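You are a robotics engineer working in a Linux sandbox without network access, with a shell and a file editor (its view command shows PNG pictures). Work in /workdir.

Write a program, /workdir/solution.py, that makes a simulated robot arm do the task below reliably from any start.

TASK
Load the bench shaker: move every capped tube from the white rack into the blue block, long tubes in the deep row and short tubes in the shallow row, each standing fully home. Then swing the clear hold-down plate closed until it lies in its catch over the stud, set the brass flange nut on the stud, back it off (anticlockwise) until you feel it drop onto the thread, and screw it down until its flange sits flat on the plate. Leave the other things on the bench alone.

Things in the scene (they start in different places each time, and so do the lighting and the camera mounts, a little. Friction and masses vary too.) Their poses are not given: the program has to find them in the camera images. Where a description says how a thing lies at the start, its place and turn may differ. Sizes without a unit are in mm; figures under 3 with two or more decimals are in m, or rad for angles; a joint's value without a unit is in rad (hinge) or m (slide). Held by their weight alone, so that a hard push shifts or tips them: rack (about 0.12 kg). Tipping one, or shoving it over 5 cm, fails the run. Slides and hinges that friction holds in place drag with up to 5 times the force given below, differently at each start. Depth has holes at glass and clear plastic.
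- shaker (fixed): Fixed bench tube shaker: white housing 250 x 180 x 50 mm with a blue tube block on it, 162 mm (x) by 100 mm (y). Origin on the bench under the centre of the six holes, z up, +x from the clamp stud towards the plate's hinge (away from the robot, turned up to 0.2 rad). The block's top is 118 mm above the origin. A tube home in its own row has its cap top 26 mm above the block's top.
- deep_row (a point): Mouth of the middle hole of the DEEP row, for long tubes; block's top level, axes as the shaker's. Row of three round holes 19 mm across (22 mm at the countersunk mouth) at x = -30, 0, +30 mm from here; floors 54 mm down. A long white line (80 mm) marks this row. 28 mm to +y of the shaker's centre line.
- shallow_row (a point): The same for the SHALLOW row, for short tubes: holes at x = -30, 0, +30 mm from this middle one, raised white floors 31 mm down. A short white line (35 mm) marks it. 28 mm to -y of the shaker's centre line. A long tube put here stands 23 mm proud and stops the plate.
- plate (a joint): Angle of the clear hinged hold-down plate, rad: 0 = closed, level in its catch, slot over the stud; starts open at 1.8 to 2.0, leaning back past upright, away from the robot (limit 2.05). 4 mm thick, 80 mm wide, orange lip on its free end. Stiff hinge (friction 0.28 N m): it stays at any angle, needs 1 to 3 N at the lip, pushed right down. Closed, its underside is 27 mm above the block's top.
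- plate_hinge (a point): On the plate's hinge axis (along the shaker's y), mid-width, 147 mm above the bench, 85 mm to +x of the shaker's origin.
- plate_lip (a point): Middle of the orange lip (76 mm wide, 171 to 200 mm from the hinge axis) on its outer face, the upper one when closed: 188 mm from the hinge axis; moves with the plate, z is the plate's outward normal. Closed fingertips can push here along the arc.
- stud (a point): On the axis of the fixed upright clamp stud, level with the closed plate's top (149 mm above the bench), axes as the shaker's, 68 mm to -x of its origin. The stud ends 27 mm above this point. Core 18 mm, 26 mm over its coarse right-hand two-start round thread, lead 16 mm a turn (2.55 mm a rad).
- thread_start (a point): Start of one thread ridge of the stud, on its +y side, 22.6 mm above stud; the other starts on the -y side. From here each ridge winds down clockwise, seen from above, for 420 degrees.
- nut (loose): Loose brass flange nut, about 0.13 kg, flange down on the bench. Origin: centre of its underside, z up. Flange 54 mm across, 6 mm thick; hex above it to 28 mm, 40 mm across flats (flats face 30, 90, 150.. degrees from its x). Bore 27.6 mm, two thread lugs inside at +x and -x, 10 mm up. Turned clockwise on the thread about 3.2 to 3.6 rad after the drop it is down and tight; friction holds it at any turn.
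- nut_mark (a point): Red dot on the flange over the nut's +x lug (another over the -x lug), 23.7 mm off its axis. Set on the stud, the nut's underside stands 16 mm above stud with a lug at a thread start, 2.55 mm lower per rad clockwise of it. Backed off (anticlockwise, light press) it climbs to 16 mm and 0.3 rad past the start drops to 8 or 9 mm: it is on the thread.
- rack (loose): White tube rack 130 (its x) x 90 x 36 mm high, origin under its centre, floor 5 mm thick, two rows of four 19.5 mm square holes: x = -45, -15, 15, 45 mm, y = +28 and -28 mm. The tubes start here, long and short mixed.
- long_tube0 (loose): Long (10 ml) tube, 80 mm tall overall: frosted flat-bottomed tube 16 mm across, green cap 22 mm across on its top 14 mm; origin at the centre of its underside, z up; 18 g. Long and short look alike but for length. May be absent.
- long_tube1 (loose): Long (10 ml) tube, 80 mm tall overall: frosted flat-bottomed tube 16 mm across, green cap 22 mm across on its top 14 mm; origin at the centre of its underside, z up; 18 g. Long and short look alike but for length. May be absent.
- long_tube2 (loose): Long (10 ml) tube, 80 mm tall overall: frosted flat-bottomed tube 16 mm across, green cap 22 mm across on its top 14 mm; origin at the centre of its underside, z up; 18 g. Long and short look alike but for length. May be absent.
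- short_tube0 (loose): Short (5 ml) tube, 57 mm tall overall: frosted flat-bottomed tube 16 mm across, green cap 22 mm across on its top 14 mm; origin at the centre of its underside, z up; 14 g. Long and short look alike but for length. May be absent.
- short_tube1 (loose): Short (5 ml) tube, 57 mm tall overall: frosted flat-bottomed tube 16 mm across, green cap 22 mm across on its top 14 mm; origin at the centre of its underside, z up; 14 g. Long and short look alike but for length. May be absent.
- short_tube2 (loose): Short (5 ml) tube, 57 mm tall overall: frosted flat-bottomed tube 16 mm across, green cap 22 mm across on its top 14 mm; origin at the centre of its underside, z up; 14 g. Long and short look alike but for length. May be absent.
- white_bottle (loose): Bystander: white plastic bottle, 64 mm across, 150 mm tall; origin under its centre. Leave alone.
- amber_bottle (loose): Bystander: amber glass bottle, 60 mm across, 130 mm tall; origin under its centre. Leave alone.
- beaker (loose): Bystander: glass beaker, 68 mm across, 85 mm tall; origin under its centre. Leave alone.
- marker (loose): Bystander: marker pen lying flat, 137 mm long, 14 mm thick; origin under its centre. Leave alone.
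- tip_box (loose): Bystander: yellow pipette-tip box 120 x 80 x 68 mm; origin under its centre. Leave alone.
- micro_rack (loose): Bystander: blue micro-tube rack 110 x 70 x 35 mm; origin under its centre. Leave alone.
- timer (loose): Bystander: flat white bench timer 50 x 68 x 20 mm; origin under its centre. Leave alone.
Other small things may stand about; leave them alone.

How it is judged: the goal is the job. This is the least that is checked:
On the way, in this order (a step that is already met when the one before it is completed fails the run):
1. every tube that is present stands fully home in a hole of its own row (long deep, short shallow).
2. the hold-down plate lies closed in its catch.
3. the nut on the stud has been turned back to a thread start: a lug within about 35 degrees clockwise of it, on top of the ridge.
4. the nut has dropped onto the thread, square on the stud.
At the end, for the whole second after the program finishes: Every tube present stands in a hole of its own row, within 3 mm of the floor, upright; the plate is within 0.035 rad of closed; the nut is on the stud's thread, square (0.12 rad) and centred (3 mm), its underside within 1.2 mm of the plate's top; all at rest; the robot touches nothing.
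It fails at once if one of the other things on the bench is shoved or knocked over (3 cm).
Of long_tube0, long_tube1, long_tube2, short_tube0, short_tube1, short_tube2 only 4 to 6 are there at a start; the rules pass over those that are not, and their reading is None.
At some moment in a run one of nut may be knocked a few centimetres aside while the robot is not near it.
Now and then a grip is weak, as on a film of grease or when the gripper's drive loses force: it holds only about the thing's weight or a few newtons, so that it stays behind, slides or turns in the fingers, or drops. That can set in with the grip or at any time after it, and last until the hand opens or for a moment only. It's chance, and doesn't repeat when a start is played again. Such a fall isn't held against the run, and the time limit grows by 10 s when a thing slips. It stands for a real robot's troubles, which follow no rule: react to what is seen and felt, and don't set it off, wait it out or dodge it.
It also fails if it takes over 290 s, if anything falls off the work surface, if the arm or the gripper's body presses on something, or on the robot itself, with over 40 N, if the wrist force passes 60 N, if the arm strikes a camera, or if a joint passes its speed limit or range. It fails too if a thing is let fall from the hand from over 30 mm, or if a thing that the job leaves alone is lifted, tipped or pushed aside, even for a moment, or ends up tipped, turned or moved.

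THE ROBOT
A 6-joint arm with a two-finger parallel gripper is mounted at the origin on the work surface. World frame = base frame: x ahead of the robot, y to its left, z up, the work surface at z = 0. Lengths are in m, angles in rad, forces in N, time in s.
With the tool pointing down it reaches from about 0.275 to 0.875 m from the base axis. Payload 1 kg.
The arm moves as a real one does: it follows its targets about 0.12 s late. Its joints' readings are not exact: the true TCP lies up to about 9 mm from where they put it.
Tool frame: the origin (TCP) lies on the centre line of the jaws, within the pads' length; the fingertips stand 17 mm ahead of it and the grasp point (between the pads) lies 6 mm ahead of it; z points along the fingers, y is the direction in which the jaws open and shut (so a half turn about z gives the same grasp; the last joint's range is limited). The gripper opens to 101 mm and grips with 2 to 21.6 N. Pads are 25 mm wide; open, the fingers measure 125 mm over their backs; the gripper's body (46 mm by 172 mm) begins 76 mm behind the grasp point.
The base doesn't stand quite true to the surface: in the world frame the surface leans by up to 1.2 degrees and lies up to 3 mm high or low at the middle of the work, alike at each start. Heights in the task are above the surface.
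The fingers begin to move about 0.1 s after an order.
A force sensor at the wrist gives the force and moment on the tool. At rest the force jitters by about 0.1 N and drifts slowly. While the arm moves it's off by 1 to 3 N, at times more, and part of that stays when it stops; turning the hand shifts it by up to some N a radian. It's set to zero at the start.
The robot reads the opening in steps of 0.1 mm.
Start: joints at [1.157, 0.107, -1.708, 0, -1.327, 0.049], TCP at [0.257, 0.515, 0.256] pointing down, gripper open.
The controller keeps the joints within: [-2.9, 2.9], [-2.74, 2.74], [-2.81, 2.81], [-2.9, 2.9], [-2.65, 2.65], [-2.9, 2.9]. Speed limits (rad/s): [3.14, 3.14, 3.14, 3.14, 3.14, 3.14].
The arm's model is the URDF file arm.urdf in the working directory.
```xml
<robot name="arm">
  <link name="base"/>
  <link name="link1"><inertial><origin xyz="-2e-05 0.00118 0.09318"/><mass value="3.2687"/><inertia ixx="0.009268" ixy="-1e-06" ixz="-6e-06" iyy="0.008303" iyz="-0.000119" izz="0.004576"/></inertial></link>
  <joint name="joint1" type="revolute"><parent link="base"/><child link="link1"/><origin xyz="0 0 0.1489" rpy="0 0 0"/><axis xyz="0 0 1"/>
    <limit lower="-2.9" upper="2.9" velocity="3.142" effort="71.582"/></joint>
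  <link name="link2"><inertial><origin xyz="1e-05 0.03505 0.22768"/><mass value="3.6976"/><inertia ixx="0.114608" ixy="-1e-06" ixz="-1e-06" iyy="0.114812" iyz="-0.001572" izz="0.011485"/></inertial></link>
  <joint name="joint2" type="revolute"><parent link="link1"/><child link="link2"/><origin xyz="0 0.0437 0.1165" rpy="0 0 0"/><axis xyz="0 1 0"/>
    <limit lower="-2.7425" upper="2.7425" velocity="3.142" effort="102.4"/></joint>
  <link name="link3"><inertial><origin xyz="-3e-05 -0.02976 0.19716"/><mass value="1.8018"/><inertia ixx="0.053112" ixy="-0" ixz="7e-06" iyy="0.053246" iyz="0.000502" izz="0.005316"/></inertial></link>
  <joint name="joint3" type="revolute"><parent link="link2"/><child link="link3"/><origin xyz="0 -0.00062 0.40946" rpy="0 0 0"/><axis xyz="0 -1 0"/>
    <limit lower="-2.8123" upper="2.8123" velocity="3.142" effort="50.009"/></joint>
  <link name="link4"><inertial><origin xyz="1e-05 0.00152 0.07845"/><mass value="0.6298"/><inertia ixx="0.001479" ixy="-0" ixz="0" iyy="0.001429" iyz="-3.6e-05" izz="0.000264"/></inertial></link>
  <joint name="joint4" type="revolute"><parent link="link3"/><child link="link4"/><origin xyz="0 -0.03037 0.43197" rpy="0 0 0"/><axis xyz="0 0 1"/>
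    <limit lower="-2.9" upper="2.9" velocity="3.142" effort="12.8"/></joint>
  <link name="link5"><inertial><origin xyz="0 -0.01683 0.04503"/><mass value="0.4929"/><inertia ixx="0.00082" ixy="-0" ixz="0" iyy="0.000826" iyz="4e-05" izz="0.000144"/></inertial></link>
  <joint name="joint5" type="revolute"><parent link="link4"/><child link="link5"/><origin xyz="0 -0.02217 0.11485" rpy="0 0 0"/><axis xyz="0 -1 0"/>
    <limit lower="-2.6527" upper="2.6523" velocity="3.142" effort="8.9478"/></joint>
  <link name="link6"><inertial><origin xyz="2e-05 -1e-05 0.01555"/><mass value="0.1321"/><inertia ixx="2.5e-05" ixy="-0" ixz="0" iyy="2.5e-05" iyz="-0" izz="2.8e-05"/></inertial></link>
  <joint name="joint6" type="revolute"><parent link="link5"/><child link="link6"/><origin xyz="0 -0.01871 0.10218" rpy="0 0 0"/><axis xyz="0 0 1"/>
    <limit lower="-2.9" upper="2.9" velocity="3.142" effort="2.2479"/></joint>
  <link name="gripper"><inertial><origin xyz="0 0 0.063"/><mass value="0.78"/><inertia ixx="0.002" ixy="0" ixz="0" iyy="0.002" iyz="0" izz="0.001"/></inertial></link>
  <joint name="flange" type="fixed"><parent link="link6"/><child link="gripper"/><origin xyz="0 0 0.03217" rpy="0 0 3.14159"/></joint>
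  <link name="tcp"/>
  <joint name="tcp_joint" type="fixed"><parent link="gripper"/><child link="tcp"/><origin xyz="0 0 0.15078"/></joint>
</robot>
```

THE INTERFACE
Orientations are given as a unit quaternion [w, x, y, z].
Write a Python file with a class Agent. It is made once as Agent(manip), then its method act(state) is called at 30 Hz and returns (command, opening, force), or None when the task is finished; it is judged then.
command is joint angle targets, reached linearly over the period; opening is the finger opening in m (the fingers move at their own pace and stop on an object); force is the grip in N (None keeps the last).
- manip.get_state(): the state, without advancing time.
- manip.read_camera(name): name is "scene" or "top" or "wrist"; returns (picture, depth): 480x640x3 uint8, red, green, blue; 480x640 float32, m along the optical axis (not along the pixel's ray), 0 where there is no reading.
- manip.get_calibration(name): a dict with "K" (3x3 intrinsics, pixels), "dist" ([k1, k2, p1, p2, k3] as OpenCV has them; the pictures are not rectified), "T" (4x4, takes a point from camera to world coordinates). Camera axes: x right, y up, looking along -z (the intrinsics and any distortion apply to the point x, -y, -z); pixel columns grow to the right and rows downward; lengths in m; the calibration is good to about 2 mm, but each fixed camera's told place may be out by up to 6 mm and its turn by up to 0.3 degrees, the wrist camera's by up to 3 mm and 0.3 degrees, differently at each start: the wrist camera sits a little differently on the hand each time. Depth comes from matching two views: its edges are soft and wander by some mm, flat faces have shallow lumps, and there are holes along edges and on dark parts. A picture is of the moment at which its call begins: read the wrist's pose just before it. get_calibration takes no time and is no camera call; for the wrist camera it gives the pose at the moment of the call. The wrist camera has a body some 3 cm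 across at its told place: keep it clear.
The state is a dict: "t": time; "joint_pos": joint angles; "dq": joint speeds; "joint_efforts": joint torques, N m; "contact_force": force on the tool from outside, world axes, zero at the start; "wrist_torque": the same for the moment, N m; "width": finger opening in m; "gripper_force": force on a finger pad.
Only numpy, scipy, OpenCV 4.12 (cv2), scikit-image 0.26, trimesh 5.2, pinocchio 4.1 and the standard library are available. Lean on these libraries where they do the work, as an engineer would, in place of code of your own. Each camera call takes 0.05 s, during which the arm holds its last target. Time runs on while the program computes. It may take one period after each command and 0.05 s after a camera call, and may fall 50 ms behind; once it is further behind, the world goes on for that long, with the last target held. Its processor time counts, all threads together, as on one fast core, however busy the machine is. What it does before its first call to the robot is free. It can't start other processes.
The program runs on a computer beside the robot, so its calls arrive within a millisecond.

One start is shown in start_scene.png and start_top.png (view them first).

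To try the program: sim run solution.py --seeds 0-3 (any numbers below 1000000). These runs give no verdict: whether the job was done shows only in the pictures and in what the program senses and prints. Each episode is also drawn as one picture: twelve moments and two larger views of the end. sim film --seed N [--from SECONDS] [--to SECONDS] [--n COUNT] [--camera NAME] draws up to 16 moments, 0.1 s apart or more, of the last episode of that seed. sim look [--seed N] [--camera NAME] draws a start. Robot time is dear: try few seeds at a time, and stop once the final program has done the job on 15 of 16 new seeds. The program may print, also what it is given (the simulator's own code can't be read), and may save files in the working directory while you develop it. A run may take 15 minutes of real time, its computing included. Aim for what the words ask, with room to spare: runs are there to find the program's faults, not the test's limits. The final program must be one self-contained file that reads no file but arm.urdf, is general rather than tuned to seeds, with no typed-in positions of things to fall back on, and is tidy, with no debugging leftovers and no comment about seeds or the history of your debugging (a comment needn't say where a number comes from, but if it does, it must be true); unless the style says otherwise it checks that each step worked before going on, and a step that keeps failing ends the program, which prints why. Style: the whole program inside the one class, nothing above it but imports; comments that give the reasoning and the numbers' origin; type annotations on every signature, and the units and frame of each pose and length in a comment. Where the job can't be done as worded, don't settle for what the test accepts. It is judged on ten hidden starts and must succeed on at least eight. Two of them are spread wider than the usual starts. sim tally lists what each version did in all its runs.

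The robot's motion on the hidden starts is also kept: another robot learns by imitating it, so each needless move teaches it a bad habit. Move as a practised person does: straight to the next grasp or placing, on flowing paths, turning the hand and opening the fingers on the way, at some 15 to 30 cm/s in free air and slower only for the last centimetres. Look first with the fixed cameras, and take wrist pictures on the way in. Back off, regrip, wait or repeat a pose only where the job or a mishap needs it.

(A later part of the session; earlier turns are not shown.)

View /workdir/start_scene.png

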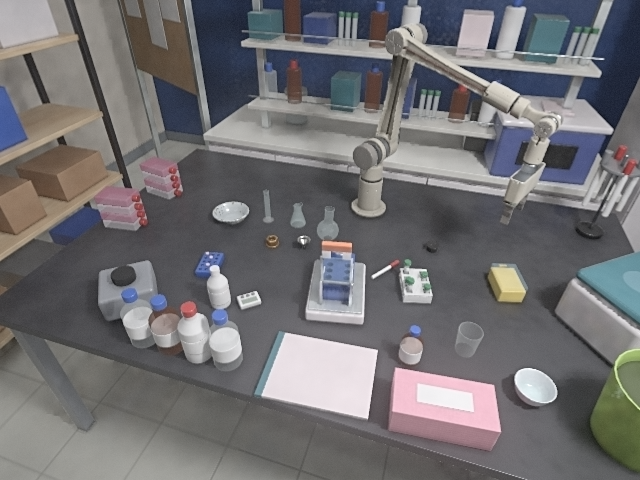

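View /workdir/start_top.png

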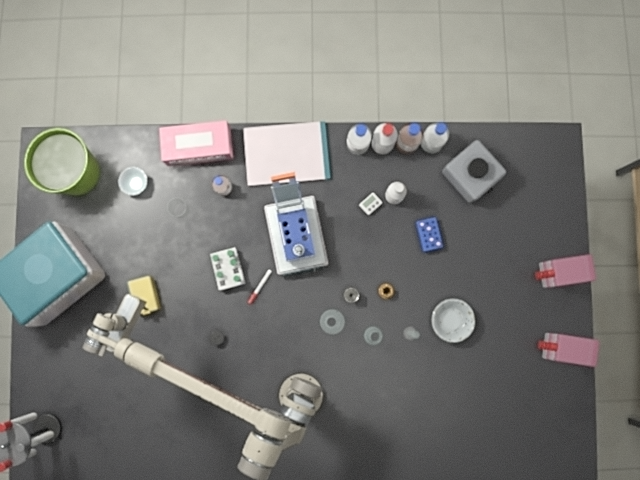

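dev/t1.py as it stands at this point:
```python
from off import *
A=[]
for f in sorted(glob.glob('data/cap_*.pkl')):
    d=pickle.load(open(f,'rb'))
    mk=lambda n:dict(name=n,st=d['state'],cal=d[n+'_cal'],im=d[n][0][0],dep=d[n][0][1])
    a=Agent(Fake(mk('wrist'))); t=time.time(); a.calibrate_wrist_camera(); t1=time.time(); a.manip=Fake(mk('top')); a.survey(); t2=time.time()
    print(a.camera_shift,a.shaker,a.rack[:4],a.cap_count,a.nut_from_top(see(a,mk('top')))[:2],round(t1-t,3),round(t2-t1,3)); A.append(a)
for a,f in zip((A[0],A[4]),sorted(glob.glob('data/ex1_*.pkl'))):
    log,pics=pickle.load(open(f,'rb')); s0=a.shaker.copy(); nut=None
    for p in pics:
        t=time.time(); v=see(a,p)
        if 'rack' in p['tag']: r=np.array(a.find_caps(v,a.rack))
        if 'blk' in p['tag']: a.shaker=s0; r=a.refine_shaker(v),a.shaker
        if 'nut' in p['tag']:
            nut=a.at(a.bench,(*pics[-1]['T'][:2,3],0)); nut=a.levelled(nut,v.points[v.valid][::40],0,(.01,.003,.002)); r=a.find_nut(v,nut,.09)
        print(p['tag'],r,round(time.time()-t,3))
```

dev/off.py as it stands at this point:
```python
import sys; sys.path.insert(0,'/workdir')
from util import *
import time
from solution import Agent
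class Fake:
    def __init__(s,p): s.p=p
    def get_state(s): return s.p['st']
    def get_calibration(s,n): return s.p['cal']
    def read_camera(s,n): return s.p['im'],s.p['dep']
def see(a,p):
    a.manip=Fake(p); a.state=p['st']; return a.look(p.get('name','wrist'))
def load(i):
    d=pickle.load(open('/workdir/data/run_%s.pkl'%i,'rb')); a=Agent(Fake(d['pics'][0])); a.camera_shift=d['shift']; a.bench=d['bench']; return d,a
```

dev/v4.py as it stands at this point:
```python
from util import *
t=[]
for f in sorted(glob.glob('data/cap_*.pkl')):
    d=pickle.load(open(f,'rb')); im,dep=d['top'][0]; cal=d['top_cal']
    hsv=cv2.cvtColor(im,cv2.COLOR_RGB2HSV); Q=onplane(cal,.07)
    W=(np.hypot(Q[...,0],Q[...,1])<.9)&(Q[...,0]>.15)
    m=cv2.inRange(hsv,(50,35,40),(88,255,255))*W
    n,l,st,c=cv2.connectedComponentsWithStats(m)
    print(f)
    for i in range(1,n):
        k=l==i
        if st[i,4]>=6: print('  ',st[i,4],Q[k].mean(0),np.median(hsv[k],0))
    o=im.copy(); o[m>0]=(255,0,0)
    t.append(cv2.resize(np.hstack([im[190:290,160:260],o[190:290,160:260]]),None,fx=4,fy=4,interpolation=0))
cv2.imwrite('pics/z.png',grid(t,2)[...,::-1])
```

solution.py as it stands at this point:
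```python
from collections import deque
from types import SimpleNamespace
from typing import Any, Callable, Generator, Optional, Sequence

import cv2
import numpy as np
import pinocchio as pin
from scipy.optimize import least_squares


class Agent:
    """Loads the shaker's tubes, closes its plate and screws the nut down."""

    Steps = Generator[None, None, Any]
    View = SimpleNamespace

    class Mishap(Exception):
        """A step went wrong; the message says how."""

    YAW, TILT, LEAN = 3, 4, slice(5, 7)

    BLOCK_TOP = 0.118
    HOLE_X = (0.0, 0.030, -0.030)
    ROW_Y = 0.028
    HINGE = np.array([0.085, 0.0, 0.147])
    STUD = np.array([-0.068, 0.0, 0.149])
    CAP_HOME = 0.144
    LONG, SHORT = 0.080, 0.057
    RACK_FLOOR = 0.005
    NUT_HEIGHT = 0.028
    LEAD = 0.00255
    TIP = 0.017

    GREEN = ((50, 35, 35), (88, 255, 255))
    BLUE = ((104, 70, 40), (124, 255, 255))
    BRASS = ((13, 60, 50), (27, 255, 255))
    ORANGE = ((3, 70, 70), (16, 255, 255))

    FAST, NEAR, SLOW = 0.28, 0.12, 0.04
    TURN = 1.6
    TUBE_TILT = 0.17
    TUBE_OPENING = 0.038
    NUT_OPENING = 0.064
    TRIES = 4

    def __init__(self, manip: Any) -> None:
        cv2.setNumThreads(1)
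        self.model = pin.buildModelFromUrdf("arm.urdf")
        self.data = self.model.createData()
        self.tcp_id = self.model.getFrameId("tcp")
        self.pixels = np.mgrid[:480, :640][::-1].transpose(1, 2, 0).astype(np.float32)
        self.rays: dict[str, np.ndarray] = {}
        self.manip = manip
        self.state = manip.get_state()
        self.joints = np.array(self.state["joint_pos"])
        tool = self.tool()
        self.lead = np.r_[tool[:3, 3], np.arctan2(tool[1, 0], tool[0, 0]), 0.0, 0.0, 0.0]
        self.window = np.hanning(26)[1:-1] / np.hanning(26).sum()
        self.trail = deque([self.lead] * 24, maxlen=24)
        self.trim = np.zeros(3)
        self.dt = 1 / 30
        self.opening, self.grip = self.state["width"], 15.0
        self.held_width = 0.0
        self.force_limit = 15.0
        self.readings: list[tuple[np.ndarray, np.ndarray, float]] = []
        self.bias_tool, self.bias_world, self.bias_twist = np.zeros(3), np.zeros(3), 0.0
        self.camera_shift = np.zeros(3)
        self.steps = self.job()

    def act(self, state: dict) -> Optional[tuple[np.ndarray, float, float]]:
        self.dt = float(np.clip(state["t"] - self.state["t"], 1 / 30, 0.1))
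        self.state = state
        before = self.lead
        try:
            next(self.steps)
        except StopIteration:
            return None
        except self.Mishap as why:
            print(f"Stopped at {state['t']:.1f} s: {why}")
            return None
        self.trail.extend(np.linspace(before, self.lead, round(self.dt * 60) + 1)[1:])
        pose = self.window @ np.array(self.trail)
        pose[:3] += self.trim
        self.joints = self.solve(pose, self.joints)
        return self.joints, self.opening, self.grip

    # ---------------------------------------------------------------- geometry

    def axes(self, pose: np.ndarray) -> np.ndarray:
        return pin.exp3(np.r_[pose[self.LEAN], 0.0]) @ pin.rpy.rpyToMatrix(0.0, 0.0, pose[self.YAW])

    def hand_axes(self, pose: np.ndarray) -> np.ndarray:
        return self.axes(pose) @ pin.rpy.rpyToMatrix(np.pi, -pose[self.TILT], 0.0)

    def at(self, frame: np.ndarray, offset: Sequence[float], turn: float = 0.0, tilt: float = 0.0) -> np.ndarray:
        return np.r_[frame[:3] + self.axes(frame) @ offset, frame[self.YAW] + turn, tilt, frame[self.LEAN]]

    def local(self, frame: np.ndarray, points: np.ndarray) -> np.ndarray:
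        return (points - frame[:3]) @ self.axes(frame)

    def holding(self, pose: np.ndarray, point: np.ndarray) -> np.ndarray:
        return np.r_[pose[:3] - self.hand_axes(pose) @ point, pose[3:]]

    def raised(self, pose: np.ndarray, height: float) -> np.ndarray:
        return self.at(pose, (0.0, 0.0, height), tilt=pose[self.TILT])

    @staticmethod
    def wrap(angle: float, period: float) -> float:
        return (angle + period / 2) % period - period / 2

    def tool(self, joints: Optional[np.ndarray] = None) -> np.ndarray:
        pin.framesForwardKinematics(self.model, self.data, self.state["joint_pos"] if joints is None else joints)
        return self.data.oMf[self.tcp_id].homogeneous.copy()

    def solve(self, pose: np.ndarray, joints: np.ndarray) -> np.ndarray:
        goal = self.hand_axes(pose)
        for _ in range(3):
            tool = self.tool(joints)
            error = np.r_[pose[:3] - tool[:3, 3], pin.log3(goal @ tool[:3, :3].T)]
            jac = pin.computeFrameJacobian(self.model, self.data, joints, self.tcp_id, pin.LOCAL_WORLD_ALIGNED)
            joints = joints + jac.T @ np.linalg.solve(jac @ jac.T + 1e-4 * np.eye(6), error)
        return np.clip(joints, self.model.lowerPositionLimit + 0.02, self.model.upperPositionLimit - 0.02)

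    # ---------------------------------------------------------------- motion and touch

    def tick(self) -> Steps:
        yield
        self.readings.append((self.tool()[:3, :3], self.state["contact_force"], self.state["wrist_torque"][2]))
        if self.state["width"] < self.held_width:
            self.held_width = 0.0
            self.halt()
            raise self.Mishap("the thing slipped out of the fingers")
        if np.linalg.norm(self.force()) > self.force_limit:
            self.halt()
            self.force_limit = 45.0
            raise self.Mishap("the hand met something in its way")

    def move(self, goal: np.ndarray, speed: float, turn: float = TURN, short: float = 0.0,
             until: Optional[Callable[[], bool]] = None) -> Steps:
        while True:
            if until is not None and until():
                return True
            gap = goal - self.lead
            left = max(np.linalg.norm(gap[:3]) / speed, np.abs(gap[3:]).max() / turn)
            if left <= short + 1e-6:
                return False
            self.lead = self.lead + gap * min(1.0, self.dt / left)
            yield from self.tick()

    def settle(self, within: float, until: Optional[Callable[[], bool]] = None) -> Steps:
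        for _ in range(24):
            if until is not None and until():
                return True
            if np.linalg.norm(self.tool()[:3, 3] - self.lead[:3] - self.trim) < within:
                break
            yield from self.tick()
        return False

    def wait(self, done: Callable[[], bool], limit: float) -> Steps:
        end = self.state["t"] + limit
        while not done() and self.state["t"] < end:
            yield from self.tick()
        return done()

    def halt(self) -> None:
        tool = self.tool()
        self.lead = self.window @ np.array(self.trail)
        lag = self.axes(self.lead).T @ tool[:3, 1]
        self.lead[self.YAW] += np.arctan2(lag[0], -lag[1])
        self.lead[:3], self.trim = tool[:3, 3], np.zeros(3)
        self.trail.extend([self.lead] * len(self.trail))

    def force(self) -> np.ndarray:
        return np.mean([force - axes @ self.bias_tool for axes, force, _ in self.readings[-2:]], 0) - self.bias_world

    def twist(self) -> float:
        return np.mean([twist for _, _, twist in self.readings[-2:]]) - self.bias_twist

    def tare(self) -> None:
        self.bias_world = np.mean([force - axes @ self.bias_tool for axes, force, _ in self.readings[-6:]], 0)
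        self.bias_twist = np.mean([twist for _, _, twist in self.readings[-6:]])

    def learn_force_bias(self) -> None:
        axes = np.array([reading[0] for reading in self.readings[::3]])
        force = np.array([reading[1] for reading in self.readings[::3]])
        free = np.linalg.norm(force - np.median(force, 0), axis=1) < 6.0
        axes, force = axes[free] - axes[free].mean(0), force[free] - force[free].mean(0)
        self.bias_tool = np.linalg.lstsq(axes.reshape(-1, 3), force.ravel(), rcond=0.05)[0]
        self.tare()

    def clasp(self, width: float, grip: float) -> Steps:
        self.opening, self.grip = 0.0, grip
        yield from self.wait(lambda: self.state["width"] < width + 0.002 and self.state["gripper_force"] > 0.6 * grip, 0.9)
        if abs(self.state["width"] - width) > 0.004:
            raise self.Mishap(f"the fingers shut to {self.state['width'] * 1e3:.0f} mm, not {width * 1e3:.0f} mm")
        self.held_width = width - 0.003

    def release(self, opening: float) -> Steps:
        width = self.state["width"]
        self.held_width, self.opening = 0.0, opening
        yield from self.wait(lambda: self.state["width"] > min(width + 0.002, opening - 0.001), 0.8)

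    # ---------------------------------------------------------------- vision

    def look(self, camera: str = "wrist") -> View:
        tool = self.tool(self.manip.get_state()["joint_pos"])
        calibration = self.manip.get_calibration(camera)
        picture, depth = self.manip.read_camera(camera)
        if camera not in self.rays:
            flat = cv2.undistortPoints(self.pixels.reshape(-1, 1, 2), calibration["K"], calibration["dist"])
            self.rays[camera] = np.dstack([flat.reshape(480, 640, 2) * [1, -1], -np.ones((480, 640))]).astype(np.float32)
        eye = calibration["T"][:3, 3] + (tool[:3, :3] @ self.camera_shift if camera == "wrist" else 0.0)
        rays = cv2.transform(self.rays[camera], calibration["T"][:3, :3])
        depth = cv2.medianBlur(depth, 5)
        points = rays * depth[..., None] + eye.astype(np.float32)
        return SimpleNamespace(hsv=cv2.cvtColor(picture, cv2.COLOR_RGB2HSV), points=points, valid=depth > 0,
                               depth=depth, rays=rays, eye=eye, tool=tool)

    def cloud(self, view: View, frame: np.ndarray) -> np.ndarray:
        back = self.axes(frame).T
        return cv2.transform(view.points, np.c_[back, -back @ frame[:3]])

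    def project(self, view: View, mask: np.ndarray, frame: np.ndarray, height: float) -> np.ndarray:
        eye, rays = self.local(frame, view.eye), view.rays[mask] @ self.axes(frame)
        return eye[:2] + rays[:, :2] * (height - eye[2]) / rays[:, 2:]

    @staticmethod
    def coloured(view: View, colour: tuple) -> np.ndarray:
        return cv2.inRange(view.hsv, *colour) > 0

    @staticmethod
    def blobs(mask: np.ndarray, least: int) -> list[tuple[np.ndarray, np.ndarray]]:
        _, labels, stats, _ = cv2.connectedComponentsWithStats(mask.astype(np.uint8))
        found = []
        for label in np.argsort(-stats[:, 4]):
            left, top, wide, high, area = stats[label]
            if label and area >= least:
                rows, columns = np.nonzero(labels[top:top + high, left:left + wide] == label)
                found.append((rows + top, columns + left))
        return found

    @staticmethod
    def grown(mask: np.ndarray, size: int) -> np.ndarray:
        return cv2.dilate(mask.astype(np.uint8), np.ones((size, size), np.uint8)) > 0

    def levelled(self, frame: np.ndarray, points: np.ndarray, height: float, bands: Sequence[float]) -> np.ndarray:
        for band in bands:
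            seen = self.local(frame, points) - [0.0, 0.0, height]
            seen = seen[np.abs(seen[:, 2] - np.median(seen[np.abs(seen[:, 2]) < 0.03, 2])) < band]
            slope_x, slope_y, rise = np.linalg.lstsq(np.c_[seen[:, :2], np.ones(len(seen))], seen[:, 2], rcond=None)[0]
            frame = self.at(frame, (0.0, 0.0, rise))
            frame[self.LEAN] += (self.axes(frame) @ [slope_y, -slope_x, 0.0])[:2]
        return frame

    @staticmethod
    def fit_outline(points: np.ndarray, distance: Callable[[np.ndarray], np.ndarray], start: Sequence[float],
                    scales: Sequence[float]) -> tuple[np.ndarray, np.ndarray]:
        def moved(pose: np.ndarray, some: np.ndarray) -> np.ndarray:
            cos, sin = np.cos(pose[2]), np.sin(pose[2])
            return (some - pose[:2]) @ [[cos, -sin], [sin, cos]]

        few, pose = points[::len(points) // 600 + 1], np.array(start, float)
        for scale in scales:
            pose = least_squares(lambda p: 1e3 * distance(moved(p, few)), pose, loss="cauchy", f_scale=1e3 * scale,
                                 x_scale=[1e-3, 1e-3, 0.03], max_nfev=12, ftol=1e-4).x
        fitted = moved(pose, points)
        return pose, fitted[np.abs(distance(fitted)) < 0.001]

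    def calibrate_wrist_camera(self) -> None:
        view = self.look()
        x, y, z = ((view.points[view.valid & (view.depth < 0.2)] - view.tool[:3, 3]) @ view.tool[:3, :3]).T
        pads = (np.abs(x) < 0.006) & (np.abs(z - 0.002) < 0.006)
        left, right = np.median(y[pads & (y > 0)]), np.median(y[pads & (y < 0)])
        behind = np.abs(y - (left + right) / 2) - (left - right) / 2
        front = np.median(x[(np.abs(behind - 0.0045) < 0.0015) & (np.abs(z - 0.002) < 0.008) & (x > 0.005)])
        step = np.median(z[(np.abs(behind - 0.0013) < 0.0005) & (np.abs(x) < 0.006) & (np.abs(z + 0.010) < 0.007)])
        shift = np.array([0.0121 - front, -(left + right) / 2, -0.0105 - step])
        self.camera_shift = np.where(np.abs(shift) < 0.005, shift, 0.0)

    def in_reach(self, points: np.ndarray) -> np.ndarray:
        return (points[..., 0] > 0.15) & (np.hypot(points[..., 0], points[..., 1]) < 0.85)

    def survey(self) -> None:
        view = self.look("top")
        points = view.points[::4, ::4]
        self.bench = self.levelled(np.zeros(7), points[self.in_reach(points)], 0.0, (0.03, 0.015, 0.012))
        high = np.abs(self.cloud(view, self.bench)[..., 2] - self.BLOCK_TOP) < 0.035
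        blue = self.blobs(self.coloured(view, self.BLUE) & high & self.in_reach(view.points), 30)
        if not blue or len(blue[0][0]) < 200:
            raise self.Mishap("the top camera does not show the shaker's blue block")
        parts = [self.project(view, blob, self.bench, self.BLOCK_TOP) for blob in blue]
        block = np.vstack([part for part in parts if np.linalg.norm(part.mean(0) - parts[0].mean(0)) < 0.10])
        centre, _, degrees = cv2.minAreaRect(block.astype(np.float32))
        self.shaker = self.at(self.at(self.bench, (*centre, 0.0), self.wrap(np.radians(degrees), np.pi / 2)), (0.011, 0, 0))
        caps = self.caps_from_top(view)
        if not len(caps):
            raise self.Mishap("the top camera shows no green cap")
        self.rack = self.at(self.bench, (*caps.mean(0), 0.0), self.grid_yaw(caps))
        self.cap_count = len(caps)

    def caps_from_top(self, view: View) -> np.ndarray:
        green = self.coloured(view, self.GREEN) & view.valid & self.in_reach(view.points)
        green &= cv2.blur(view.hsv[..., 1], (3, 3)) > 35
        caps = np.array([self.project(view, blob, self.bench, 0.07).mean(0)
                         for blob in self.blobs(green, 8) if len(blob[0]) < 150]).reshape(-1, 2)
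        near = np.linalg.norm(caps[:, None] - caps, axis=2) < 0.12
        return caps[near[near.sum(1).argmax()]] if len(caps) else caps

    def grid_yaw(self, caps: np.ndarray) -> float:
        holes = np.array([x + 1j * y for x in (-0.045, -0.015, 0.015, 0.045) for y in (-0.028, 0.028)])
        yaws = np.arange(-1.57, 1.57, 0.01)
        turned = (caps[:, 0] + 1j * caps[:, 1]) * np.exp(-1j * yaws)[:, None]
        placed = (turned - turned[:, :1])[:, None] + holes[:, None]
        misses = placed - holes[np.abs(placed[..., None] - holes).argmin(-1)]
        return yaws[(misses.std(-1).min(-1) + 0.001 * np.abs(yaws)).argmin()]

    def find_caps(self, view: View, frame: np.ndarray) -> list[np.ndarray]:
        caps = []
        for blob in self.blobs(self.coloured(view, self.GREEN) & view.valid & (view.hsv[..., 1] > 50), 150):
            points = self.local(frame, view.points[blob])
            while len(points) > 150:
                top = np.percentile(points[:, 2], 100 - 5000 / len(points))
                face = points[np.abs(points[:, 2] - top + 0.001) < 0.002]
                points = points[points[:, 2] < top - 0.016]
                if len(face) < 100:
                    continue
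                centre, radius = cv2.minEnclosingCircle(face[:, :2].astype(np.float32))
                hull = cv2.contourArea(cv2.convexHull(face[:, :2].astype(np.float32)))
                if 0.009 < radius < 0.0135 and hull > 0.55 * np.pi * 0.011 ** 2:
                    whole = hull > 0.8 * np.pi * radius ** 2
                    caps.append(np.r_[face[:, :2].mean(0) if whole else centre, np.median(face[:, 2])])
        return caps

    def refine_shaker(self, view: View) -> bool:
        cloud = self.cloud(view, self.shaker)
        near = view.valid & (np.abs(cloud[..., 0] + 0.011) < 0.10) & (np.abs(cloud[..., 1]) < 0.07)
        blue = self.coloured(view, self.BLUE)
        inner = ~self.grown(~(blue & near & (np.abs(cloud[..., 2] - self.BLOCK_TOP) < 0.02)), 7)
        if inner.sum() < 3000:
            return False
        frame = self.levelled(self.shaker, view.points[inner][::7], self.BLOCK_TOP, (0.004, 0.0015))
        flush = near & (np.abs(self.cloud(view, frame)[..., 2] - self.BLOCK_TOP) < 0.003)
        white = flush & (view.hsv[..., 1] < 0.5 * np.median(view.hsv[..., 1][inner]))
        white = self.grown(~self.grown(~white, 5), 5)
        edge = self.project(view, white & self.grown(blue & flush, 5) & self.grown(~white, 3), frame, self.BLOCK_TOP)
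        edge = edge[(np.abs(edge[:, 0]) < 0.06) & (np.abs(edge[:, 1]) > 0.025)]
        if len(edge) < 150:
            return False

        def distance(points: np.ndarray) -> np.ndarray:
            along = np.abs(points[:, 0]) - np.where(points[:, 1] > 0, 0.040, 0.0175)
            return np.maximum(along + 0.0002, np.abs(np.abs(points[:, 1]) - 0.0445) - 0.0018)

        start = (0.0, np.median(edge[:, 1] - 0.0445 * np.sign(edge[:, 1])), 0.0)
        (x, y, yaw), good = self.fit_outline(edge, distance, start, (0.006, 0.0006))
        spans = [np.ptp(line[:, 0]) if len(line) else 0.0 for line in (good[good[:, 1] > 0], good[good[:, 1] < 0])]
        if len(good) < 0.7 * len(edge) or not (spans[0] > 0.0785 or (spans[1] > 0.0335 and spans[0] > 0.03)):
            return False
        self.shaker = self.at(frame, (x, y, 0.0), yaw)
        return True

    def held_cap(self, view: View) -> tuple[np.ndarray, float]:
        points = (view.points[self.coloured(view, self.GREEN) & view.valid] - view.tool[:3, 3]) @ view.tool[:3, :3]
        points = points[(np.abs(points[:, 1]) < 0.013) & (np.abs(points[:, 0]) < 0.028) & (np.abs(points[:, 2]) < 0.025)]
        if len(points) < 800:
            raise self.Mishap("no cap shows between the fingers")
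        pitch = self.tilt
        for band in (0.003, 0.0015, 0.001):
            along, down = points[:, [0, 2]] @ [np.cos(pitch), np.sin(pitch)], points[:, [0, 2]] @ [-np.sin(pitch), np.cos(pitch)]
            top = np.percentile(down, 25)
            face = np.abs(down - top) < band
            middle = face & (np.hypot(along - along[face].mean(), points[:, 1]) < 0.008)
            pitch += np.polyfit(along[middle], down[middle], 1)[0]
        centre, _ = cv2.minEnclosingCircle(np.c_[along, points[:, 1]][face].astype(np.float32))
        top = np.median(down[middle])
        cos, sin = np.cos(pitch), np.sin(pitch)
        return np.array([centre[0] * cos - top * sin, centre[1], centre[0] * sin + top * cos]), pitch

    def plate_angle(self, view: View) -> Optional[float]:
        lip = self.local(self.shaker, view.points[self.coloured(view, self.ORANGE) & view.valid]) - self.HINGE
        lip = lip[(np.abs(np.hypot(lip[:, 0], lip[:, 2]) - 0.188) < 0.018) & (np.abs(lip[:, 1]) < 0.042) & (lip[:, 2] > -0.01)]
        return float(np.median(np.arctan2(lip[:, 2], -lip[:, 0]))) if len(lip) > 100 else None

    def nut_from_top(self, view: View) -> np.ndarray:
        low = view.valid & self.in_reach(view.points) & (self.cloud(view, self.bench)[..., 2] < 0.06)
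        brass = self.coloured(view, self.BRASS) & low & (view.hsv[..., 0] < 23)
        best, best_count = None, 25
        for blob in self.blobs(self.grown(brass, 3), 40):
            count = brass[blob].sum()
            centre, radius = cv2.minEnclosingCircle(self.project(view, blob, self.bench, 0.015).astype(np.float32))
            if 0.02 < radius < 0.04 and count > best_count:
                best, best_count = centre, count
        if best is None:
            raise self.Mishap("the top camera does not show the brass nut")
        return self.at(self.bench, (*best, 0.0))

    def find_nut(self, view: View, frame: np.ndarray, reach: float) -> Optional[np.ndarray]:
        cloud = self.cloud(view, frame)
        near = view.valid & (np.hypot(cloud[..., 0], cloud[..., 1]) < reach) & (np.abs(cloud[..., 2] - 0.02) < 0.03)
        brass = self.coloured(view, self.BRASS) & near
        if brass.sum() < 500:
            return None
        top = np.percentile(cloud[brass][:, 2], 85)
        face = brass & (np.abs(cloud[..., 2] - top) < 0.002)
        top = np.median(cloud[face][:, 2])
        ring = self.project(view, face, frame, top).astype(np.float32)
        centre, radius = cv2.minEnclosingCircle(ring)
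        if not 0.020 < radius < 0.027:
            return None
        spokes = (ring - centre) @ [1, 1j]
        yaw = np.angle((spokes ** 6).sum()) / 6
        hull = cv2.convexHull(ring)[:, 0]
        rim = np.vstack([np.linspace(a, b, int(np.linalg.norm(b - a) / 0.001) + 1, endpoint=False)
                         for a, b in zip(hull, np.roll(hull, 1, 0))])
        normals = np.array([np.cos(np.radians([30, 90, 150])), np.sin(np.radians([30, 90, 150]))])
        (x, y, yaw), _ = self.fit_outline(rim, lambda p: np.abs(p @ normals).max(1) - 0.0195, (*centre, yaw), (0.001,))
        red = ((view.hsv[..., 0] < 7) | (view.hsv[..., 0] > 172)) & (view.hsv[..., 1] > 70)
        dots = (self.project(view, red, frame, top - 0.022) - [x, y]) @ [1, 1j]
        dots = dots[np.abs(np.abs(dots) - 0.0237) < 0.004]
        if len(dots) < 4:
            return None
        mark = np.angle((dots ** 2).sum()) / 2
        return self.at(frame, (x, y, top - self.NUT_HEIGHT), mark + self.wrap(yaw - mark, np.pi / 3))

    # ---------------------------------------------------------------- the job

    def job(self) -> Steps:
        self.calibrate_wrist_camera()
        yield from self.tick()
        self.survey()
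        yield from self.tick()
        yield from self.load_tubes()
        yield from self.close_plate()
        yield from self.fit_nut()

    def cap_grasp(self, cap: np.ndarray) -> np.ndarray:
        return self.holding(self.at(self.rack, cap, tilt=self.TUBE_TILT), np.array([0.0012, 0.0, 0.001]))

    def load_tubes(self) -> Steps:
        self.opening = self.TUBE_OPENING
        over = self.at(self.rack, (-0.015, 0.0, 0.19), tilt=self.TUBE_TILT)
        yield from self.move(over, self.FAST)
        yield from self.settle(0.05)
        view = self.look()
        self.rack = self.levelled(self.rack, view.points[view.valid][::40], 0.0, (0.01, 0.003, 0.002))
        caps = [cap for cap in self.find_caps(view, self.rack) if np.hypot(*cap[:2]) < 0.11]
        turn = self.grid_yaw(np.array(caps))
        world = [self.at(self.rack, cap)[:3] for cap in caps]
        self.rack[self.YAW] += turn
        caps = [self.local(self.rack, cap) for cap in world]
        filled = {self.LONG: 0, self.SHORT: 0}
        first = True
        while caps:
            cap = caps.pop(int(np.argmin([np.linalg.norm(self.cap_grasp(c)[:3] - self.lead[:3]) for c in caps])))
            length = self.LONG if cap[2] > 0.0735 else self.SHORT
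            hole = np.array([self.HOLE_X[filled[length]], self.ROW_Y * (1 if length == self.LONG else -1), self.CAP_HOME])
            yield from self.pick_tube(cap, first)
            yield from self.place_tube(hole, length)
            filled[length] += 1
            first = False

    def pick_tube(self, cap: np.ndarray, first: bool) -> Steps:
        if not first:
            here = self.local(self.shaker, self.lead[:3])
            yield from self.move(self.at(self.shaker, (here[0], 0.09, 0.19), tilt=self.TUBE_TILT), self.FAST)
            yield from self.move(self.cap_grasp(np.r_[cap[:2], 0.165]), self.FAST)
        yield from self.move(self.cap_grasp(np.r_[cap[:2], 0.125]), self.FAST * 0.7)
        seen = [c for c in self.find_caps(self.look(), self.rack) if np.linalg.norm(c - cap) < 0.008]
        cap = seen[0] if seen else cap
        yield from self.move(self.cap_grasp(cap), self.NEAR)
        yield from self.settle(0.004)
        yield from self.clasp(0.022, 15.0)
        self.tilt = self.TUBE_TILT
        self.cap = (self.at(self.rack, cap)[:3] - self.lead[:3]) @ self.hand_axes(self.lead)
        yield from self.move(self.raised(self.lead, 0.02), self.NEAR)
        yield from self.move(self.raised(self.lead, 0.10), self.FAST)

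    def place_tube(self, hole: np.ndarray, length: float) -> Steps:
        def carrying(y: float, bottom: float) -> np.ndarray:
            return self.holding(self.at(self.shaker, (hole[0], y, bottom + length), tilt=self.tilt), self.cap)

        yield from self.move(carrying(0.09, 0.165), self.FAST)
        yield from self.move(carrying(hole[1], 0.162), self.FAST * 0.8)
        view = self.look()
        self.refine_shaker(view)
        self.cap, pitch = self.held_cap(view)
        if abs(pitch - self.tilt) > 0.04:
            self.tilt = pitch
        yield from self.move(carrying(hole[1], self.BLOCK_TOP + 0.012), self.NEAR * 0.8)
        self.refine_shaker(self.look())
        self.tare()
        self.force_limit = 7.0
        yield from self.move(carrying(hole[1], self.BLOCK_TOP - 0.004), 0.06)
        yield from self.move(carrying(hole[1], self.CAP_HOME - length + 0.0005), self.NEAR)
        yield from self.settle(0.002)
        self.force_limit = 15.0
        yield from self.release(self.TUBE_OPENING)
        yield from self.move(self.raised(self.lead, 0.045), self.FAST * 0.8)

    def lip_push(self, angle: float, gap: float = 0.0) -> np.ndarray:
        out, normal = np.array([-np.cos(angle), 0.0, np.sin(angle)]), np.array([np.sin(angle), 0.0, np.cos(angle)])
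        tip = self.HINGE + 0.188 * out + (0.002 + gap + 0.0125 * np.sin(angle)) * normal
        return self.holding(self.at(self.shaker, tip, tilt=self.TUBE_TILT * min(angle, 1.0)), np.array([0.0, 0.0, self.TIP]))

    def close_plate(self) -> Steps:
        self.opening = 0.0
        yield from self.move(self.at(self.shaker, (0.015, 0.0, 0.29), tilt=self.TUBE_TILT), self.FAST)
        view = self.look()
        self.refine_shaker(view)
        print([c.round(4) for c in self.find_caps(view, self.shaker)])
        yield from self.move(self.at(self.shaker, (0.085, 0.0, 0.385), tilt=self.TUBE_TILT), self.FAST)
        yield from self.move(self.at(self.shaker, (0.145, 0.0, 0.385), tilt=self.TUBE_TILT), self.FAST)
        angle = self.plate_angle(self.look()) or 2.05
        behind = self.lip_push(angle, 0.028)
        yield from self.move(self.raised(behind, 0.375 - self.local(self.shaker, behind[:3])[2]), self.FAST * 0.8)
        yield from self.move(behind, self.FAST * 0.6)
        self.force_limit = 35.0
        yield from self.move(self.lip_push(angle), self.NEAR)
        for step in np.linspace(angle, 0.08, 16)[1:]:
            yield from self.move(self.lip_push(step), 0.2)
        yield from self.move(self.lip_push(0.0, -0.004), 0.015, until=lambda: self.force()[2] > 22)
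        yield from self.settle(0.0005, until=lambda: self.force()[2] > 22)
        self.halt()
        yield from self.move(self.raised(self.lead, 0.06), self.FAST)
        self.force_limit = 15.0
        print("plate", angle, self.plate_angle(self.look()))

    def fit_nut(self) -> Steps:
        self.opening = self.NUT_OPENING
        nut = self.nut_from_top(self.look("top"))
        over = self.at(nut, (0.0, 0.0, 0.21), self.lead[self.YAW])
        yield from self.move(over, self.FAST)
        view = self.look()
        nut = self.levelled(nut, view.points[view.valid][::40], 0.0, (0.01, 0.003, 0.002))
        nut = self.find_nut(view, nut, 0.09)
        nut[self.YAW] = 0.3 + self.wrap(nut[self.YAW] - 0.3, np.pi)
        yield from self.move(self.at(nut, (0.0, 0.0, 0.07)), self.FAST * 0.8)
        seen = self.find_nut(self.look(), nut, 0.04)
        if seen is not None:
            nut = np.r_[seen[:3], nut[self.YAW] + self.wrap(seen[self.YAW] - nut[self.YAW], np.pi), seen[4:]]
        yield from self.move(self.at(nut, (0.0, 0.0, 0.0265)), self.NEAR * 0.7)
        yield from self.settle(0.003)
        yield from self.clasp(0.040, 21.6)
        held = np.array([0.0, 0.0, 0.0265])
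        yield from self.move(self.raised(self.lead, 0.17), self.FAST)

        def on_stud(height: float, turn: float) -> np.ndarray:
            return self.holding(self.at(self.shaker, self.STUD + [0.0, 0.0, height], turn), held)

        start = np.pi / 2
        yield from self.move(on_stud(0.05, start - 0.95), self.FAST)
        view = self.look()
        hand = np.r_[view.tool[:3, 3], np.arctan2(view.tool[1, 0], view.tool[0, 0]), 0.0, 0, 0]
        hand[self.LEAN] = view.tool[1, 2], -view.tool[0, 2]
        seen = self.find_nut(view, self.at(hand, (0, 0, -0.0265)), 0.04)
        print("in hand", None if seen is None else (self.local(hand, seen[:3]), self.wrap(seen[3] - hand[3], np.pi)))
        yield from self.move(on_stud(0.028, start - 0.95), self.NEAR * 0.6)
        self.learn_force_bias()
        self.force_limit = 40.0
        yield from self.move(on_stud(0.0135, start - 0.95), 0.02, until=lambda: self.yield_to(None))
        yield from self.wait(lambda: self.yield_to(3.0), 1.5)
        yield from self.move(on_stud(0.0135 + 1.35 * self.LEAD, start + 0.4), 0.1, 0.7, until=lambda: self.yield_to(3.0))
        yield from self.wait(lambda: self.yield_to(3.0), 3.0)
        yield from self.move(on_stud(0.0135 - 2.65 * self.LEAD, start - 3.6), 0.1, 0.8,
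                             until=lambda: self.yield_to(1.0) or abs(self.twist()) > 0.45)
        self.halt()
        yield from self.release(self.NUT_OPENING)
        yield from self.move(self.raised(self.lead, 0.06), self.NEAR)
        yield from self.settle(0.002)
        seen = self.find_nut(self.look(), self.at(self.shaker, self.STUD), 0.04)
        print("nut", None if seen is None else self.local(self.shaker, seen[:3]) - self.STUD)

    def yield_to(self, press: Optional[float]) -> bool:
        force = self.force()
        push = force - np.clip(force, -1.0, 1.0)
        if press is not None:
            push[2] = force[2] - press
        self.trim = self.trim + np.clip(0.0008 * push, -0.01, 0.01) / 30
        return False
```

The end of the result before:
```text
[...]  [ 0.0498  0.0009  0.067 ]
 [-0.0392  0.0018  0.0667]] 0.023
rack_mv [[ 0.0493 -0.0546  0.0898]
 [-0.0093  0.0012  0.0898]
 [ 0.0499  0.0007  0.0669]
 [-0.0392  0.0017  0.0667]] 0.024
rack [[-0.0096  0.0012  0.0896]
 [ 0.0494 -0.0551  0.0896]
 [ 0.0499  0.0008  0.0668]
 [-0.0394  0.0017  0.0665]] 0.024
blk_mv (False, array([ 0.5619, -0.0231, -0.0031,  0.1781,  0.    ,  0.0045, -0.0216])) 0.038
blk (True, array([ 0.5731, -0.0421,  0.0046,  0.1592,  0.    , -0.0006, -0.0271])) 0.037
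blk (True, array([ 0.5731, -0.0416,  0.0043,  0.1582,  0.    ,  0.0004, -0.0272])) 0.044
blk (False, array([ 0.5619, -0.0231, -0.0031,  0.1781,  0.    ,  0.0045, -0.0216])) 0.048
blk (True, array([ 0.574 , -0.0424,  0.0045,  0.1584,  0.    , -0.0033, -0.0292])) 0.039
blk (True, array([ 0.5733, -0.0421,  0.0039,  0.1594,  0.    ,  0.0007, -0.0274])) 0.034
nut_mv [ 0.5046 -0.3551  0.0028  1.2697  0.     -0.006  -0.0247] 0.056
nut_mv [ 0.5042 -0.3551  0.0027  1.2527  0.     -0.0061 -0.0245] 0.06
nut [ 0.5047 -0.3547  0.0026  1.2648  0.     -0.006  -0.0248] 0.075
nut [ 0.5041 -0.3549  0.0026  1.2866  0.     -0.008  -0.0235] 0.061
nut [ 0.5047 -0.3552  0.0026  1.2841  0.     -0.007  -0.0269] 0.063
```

```bash
cd /workdir; python3 - <<'E'
s=open('solution.py').read()
s=s.replace("""        self.opening = self.TUBE_OPENING
        over = self.at(self.rack, (-0.015""","""        over = self.at(self.rack, (-0.02""")
s=s.replace("""        view = self.look()
        self.rack = self.lev""","""        view = self.look()
        self.opening = self.TUBE_OPENING
        self.rack = self.lev""")
s=s.replace("< 0.10) & (np.abs(cloud[..., 1]) < 0.07)","< 0.11) & (np.abs(cloud[..., 1]) < 0.085)").replace("< 0.06) & (np.abs(edge[:, 1]) > 0.025)]","< 0.07) & (np.abs(edge[:, 1]) > 0.012)]")
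open('solution.py','w').write(s)
E
python3 dev/t1.py | grep blk; python3 dev/mk.py; time sim run dev/run.py --seeds 0-1
```

```text
blk_mv (True, array([ 0.5752, -0.0152,  0.0039, -0.2019,  0.    ,  0.0047, -0.0276])) 0.033
blk (True, array([ 0.5753, -0.0163,  0.0045, -0.2017,  0.    ,  0.0026, -0.0275])) 0.031
blk (True, array([ 0.5752, -0.016 ,  0.0041, -0.2013,  0.    ,  0.0041, -0.0278])) 0.031
blk (True, array([ 0.5755, -0.0168,  0.0045, -0.204 ,  0.    ,  0.002 , -0.028 ])) 0.029
blk (True, array([ 0.5772, -0.0176,  0.0046, -0.2025,  0.    , -0.0029, -0.0323])) 0.03
blk (True, array([ 0.5754, -0.0161,  0.0038, -0.2021,  0.    ,  0.0013, -0.0271])) 0.03
blk_mv (True, array([ 0.5726, -0.0406,  0.0042,  0.1559,  0.    ,  0.0019, -0.0267])) 0.027
blk (True, array([ 0.5731, -0.0421,  0.0046,  0.1583,  0.    , -0.0006, -0.027 ])) 0.027
blk (True, array([ 0.5732, -0.0416,  0.0043,  0.157 ,  0.    ,  0.0003, -0.0272])) 0.028
blk (False, array([ 0.5619, -0.0231, -0.0031,  0.1781,  0.    ,  0.0045, -0.0216])) 0.029
blk (True, array([ 0.5741, -0.0424,  0.0045,  0.1573,  0.    , -0.0032, -0.0292])) 0.028
blk (True, array([ 0.5731, -0.0421,  0.0039,  0.1574,  0.    ,  0.0008, -0.0274])) 0.028
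seed 0: ran (56.85 s, 0.05 s of it while the program computed)
  peaks (forces smoothed over 0.04 s; joint_speed as a share of its limit): {'wrist_N': 9.99, 'joint_speed': 0.43}
  printed:
    ID 778700866
    [array([ 0.0003, -0.0294,  0.144 ]), array([ 0.0295, -0.0282,  0.1439]), array([0.0297, 0.026 , 0.144 ]), array([-0.0001,  0.0261,  0.144 ])]
    plate 1.9483990328891452 0.011967728717825627
    in hand (array([-0.0001,  0.0001, -0.0269]), np.float64(0.014932513199533703))
    nut [ 0.0023 -0.0003 -0.0001]
    END 55.5
seed 1: ran (52.99 s, 0.11 s of it while the program computed)
  peaks (forces smoothed over 0.04 s; joint_speed as a share of its limit): {'wrist_N': 12.16, 'joint_speed': 0.58}
  printed:
    ID 778548356
    [array([-0.0002,  0.0268,  0.1441]), array([0.0301, 0.0263, 0.144 ])]
    plate 1.9503674414738508 0.013452566843929646
    in hand (array([-0.    , -0.    , -0.0268]), np.float64(0.0006227461902257314))
    nut [ 0.0012 -0.0004  0.0002]
    END 51.5
seed 0 drawn, picture: /workdir/pics/film_12_0.png
seed 1 drawn, picture: /workdir/pics/film_12_1.png
2 run

real	3m54.531s
user	0m0.069s
sys	0m0.014s
```

View /workdir/pics/film_12_0.png

```bash
cd /workdir; cat > dev/tr.py <<'E'
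from off import *
d,a=load(sys.argv[1]); t0,t1,n=float(sys.argv[2]),float(sys.argv[3]),int(sys.argv[4])
for r in [r for r in d['log'] if t0<=r['st']['t']<=t1][::n]:
    T=r['T']; sh=r['shaker'] if r['shaker'] is not None else np.zeros(7)
    p=a.local(sh,T[:3,3])*1e3; yaw=np.arctan2(T[0,1],-T[1,1])-sh[3]
    print('%.2f p %.1f %.1f %.1f yaw %.2f trim %s F %s tw %.3f w %.1f g %.1f %s'%(r['st']['t'],*p,yaw,(r['trim']*1e3).round(1),r['F'].round(1),r['tw'],r['st']['width']*1e3,r['st']['gripper_force'],r['ph']))
E
cat > dev/pp.py <<'E'
from off import *
d,a=load(sys.argv[1]); P=[p for p in d['pics'] if len(sys.argv)<3 or float(sys.argv[2])<=p['st']['t']<=float(sys.argv[3])]
t=[]
for p in P:
    im=p['im'].copy(); cv2.putText(im,'%.1f %s'%(p['st']['t'],p['who']),(5,25),0,.8,(255,255,0),2); t.append(im)
g=grid(t,3 if len(t)<=9 else 5); s=min(1,2000/max(g.shape)); cv2.imwrite('pics/z.png',cv2.resize(g,None,fx=s,fy=s,interpolation=cv2.INTER_AREA)[...,::-1])
E
python3 dev/pp.py 778700866; python3 dev/tr.py 778700866 0 9 3;  python3 dev/tr.py 778700866 30 60 4
```

View /workdir/pics/z.png

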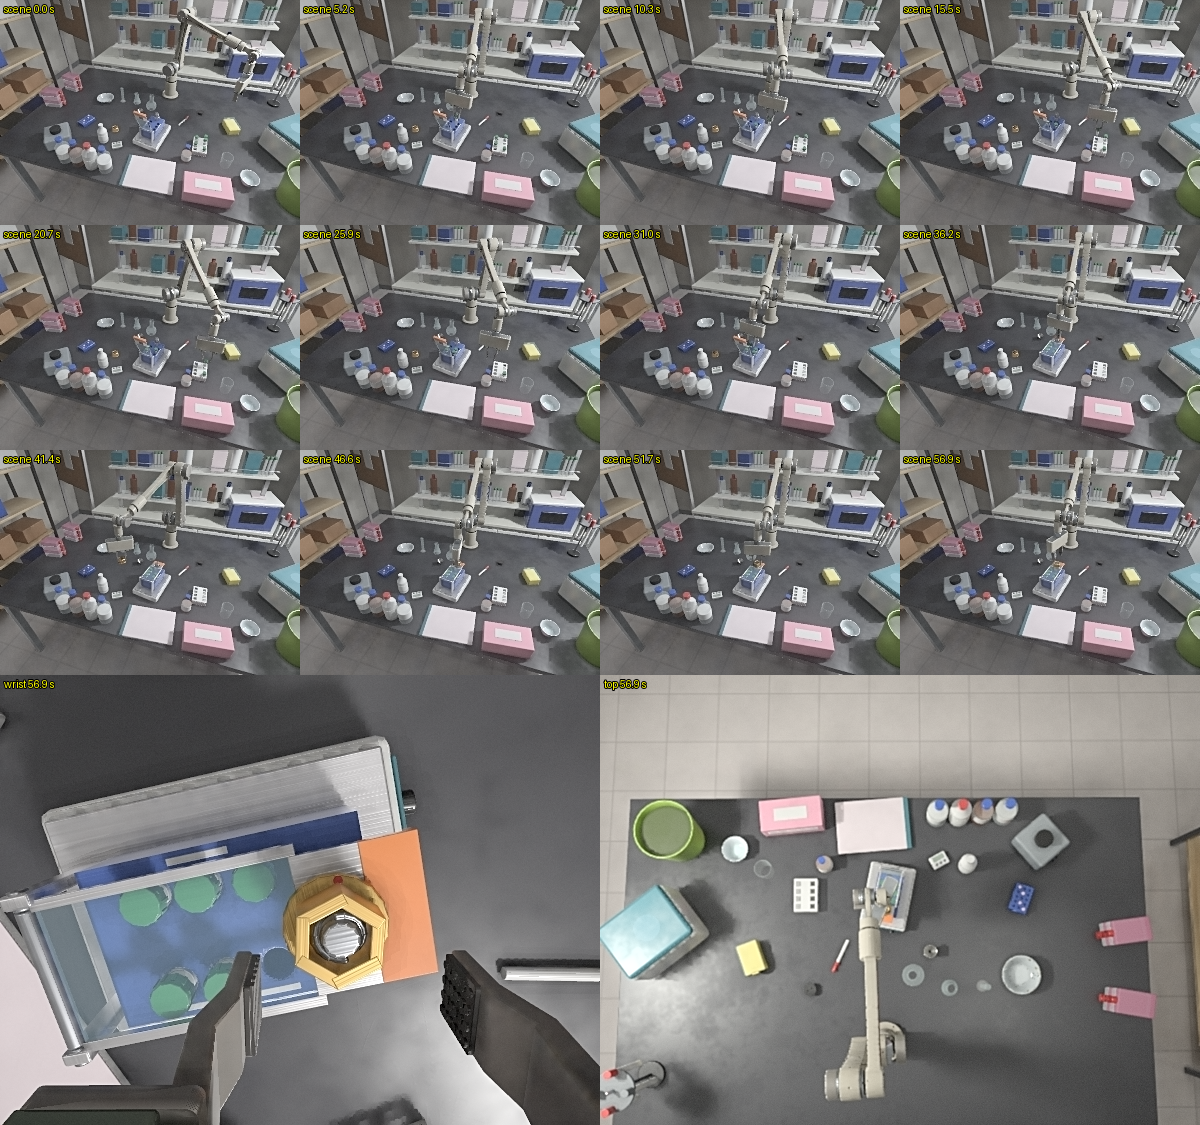

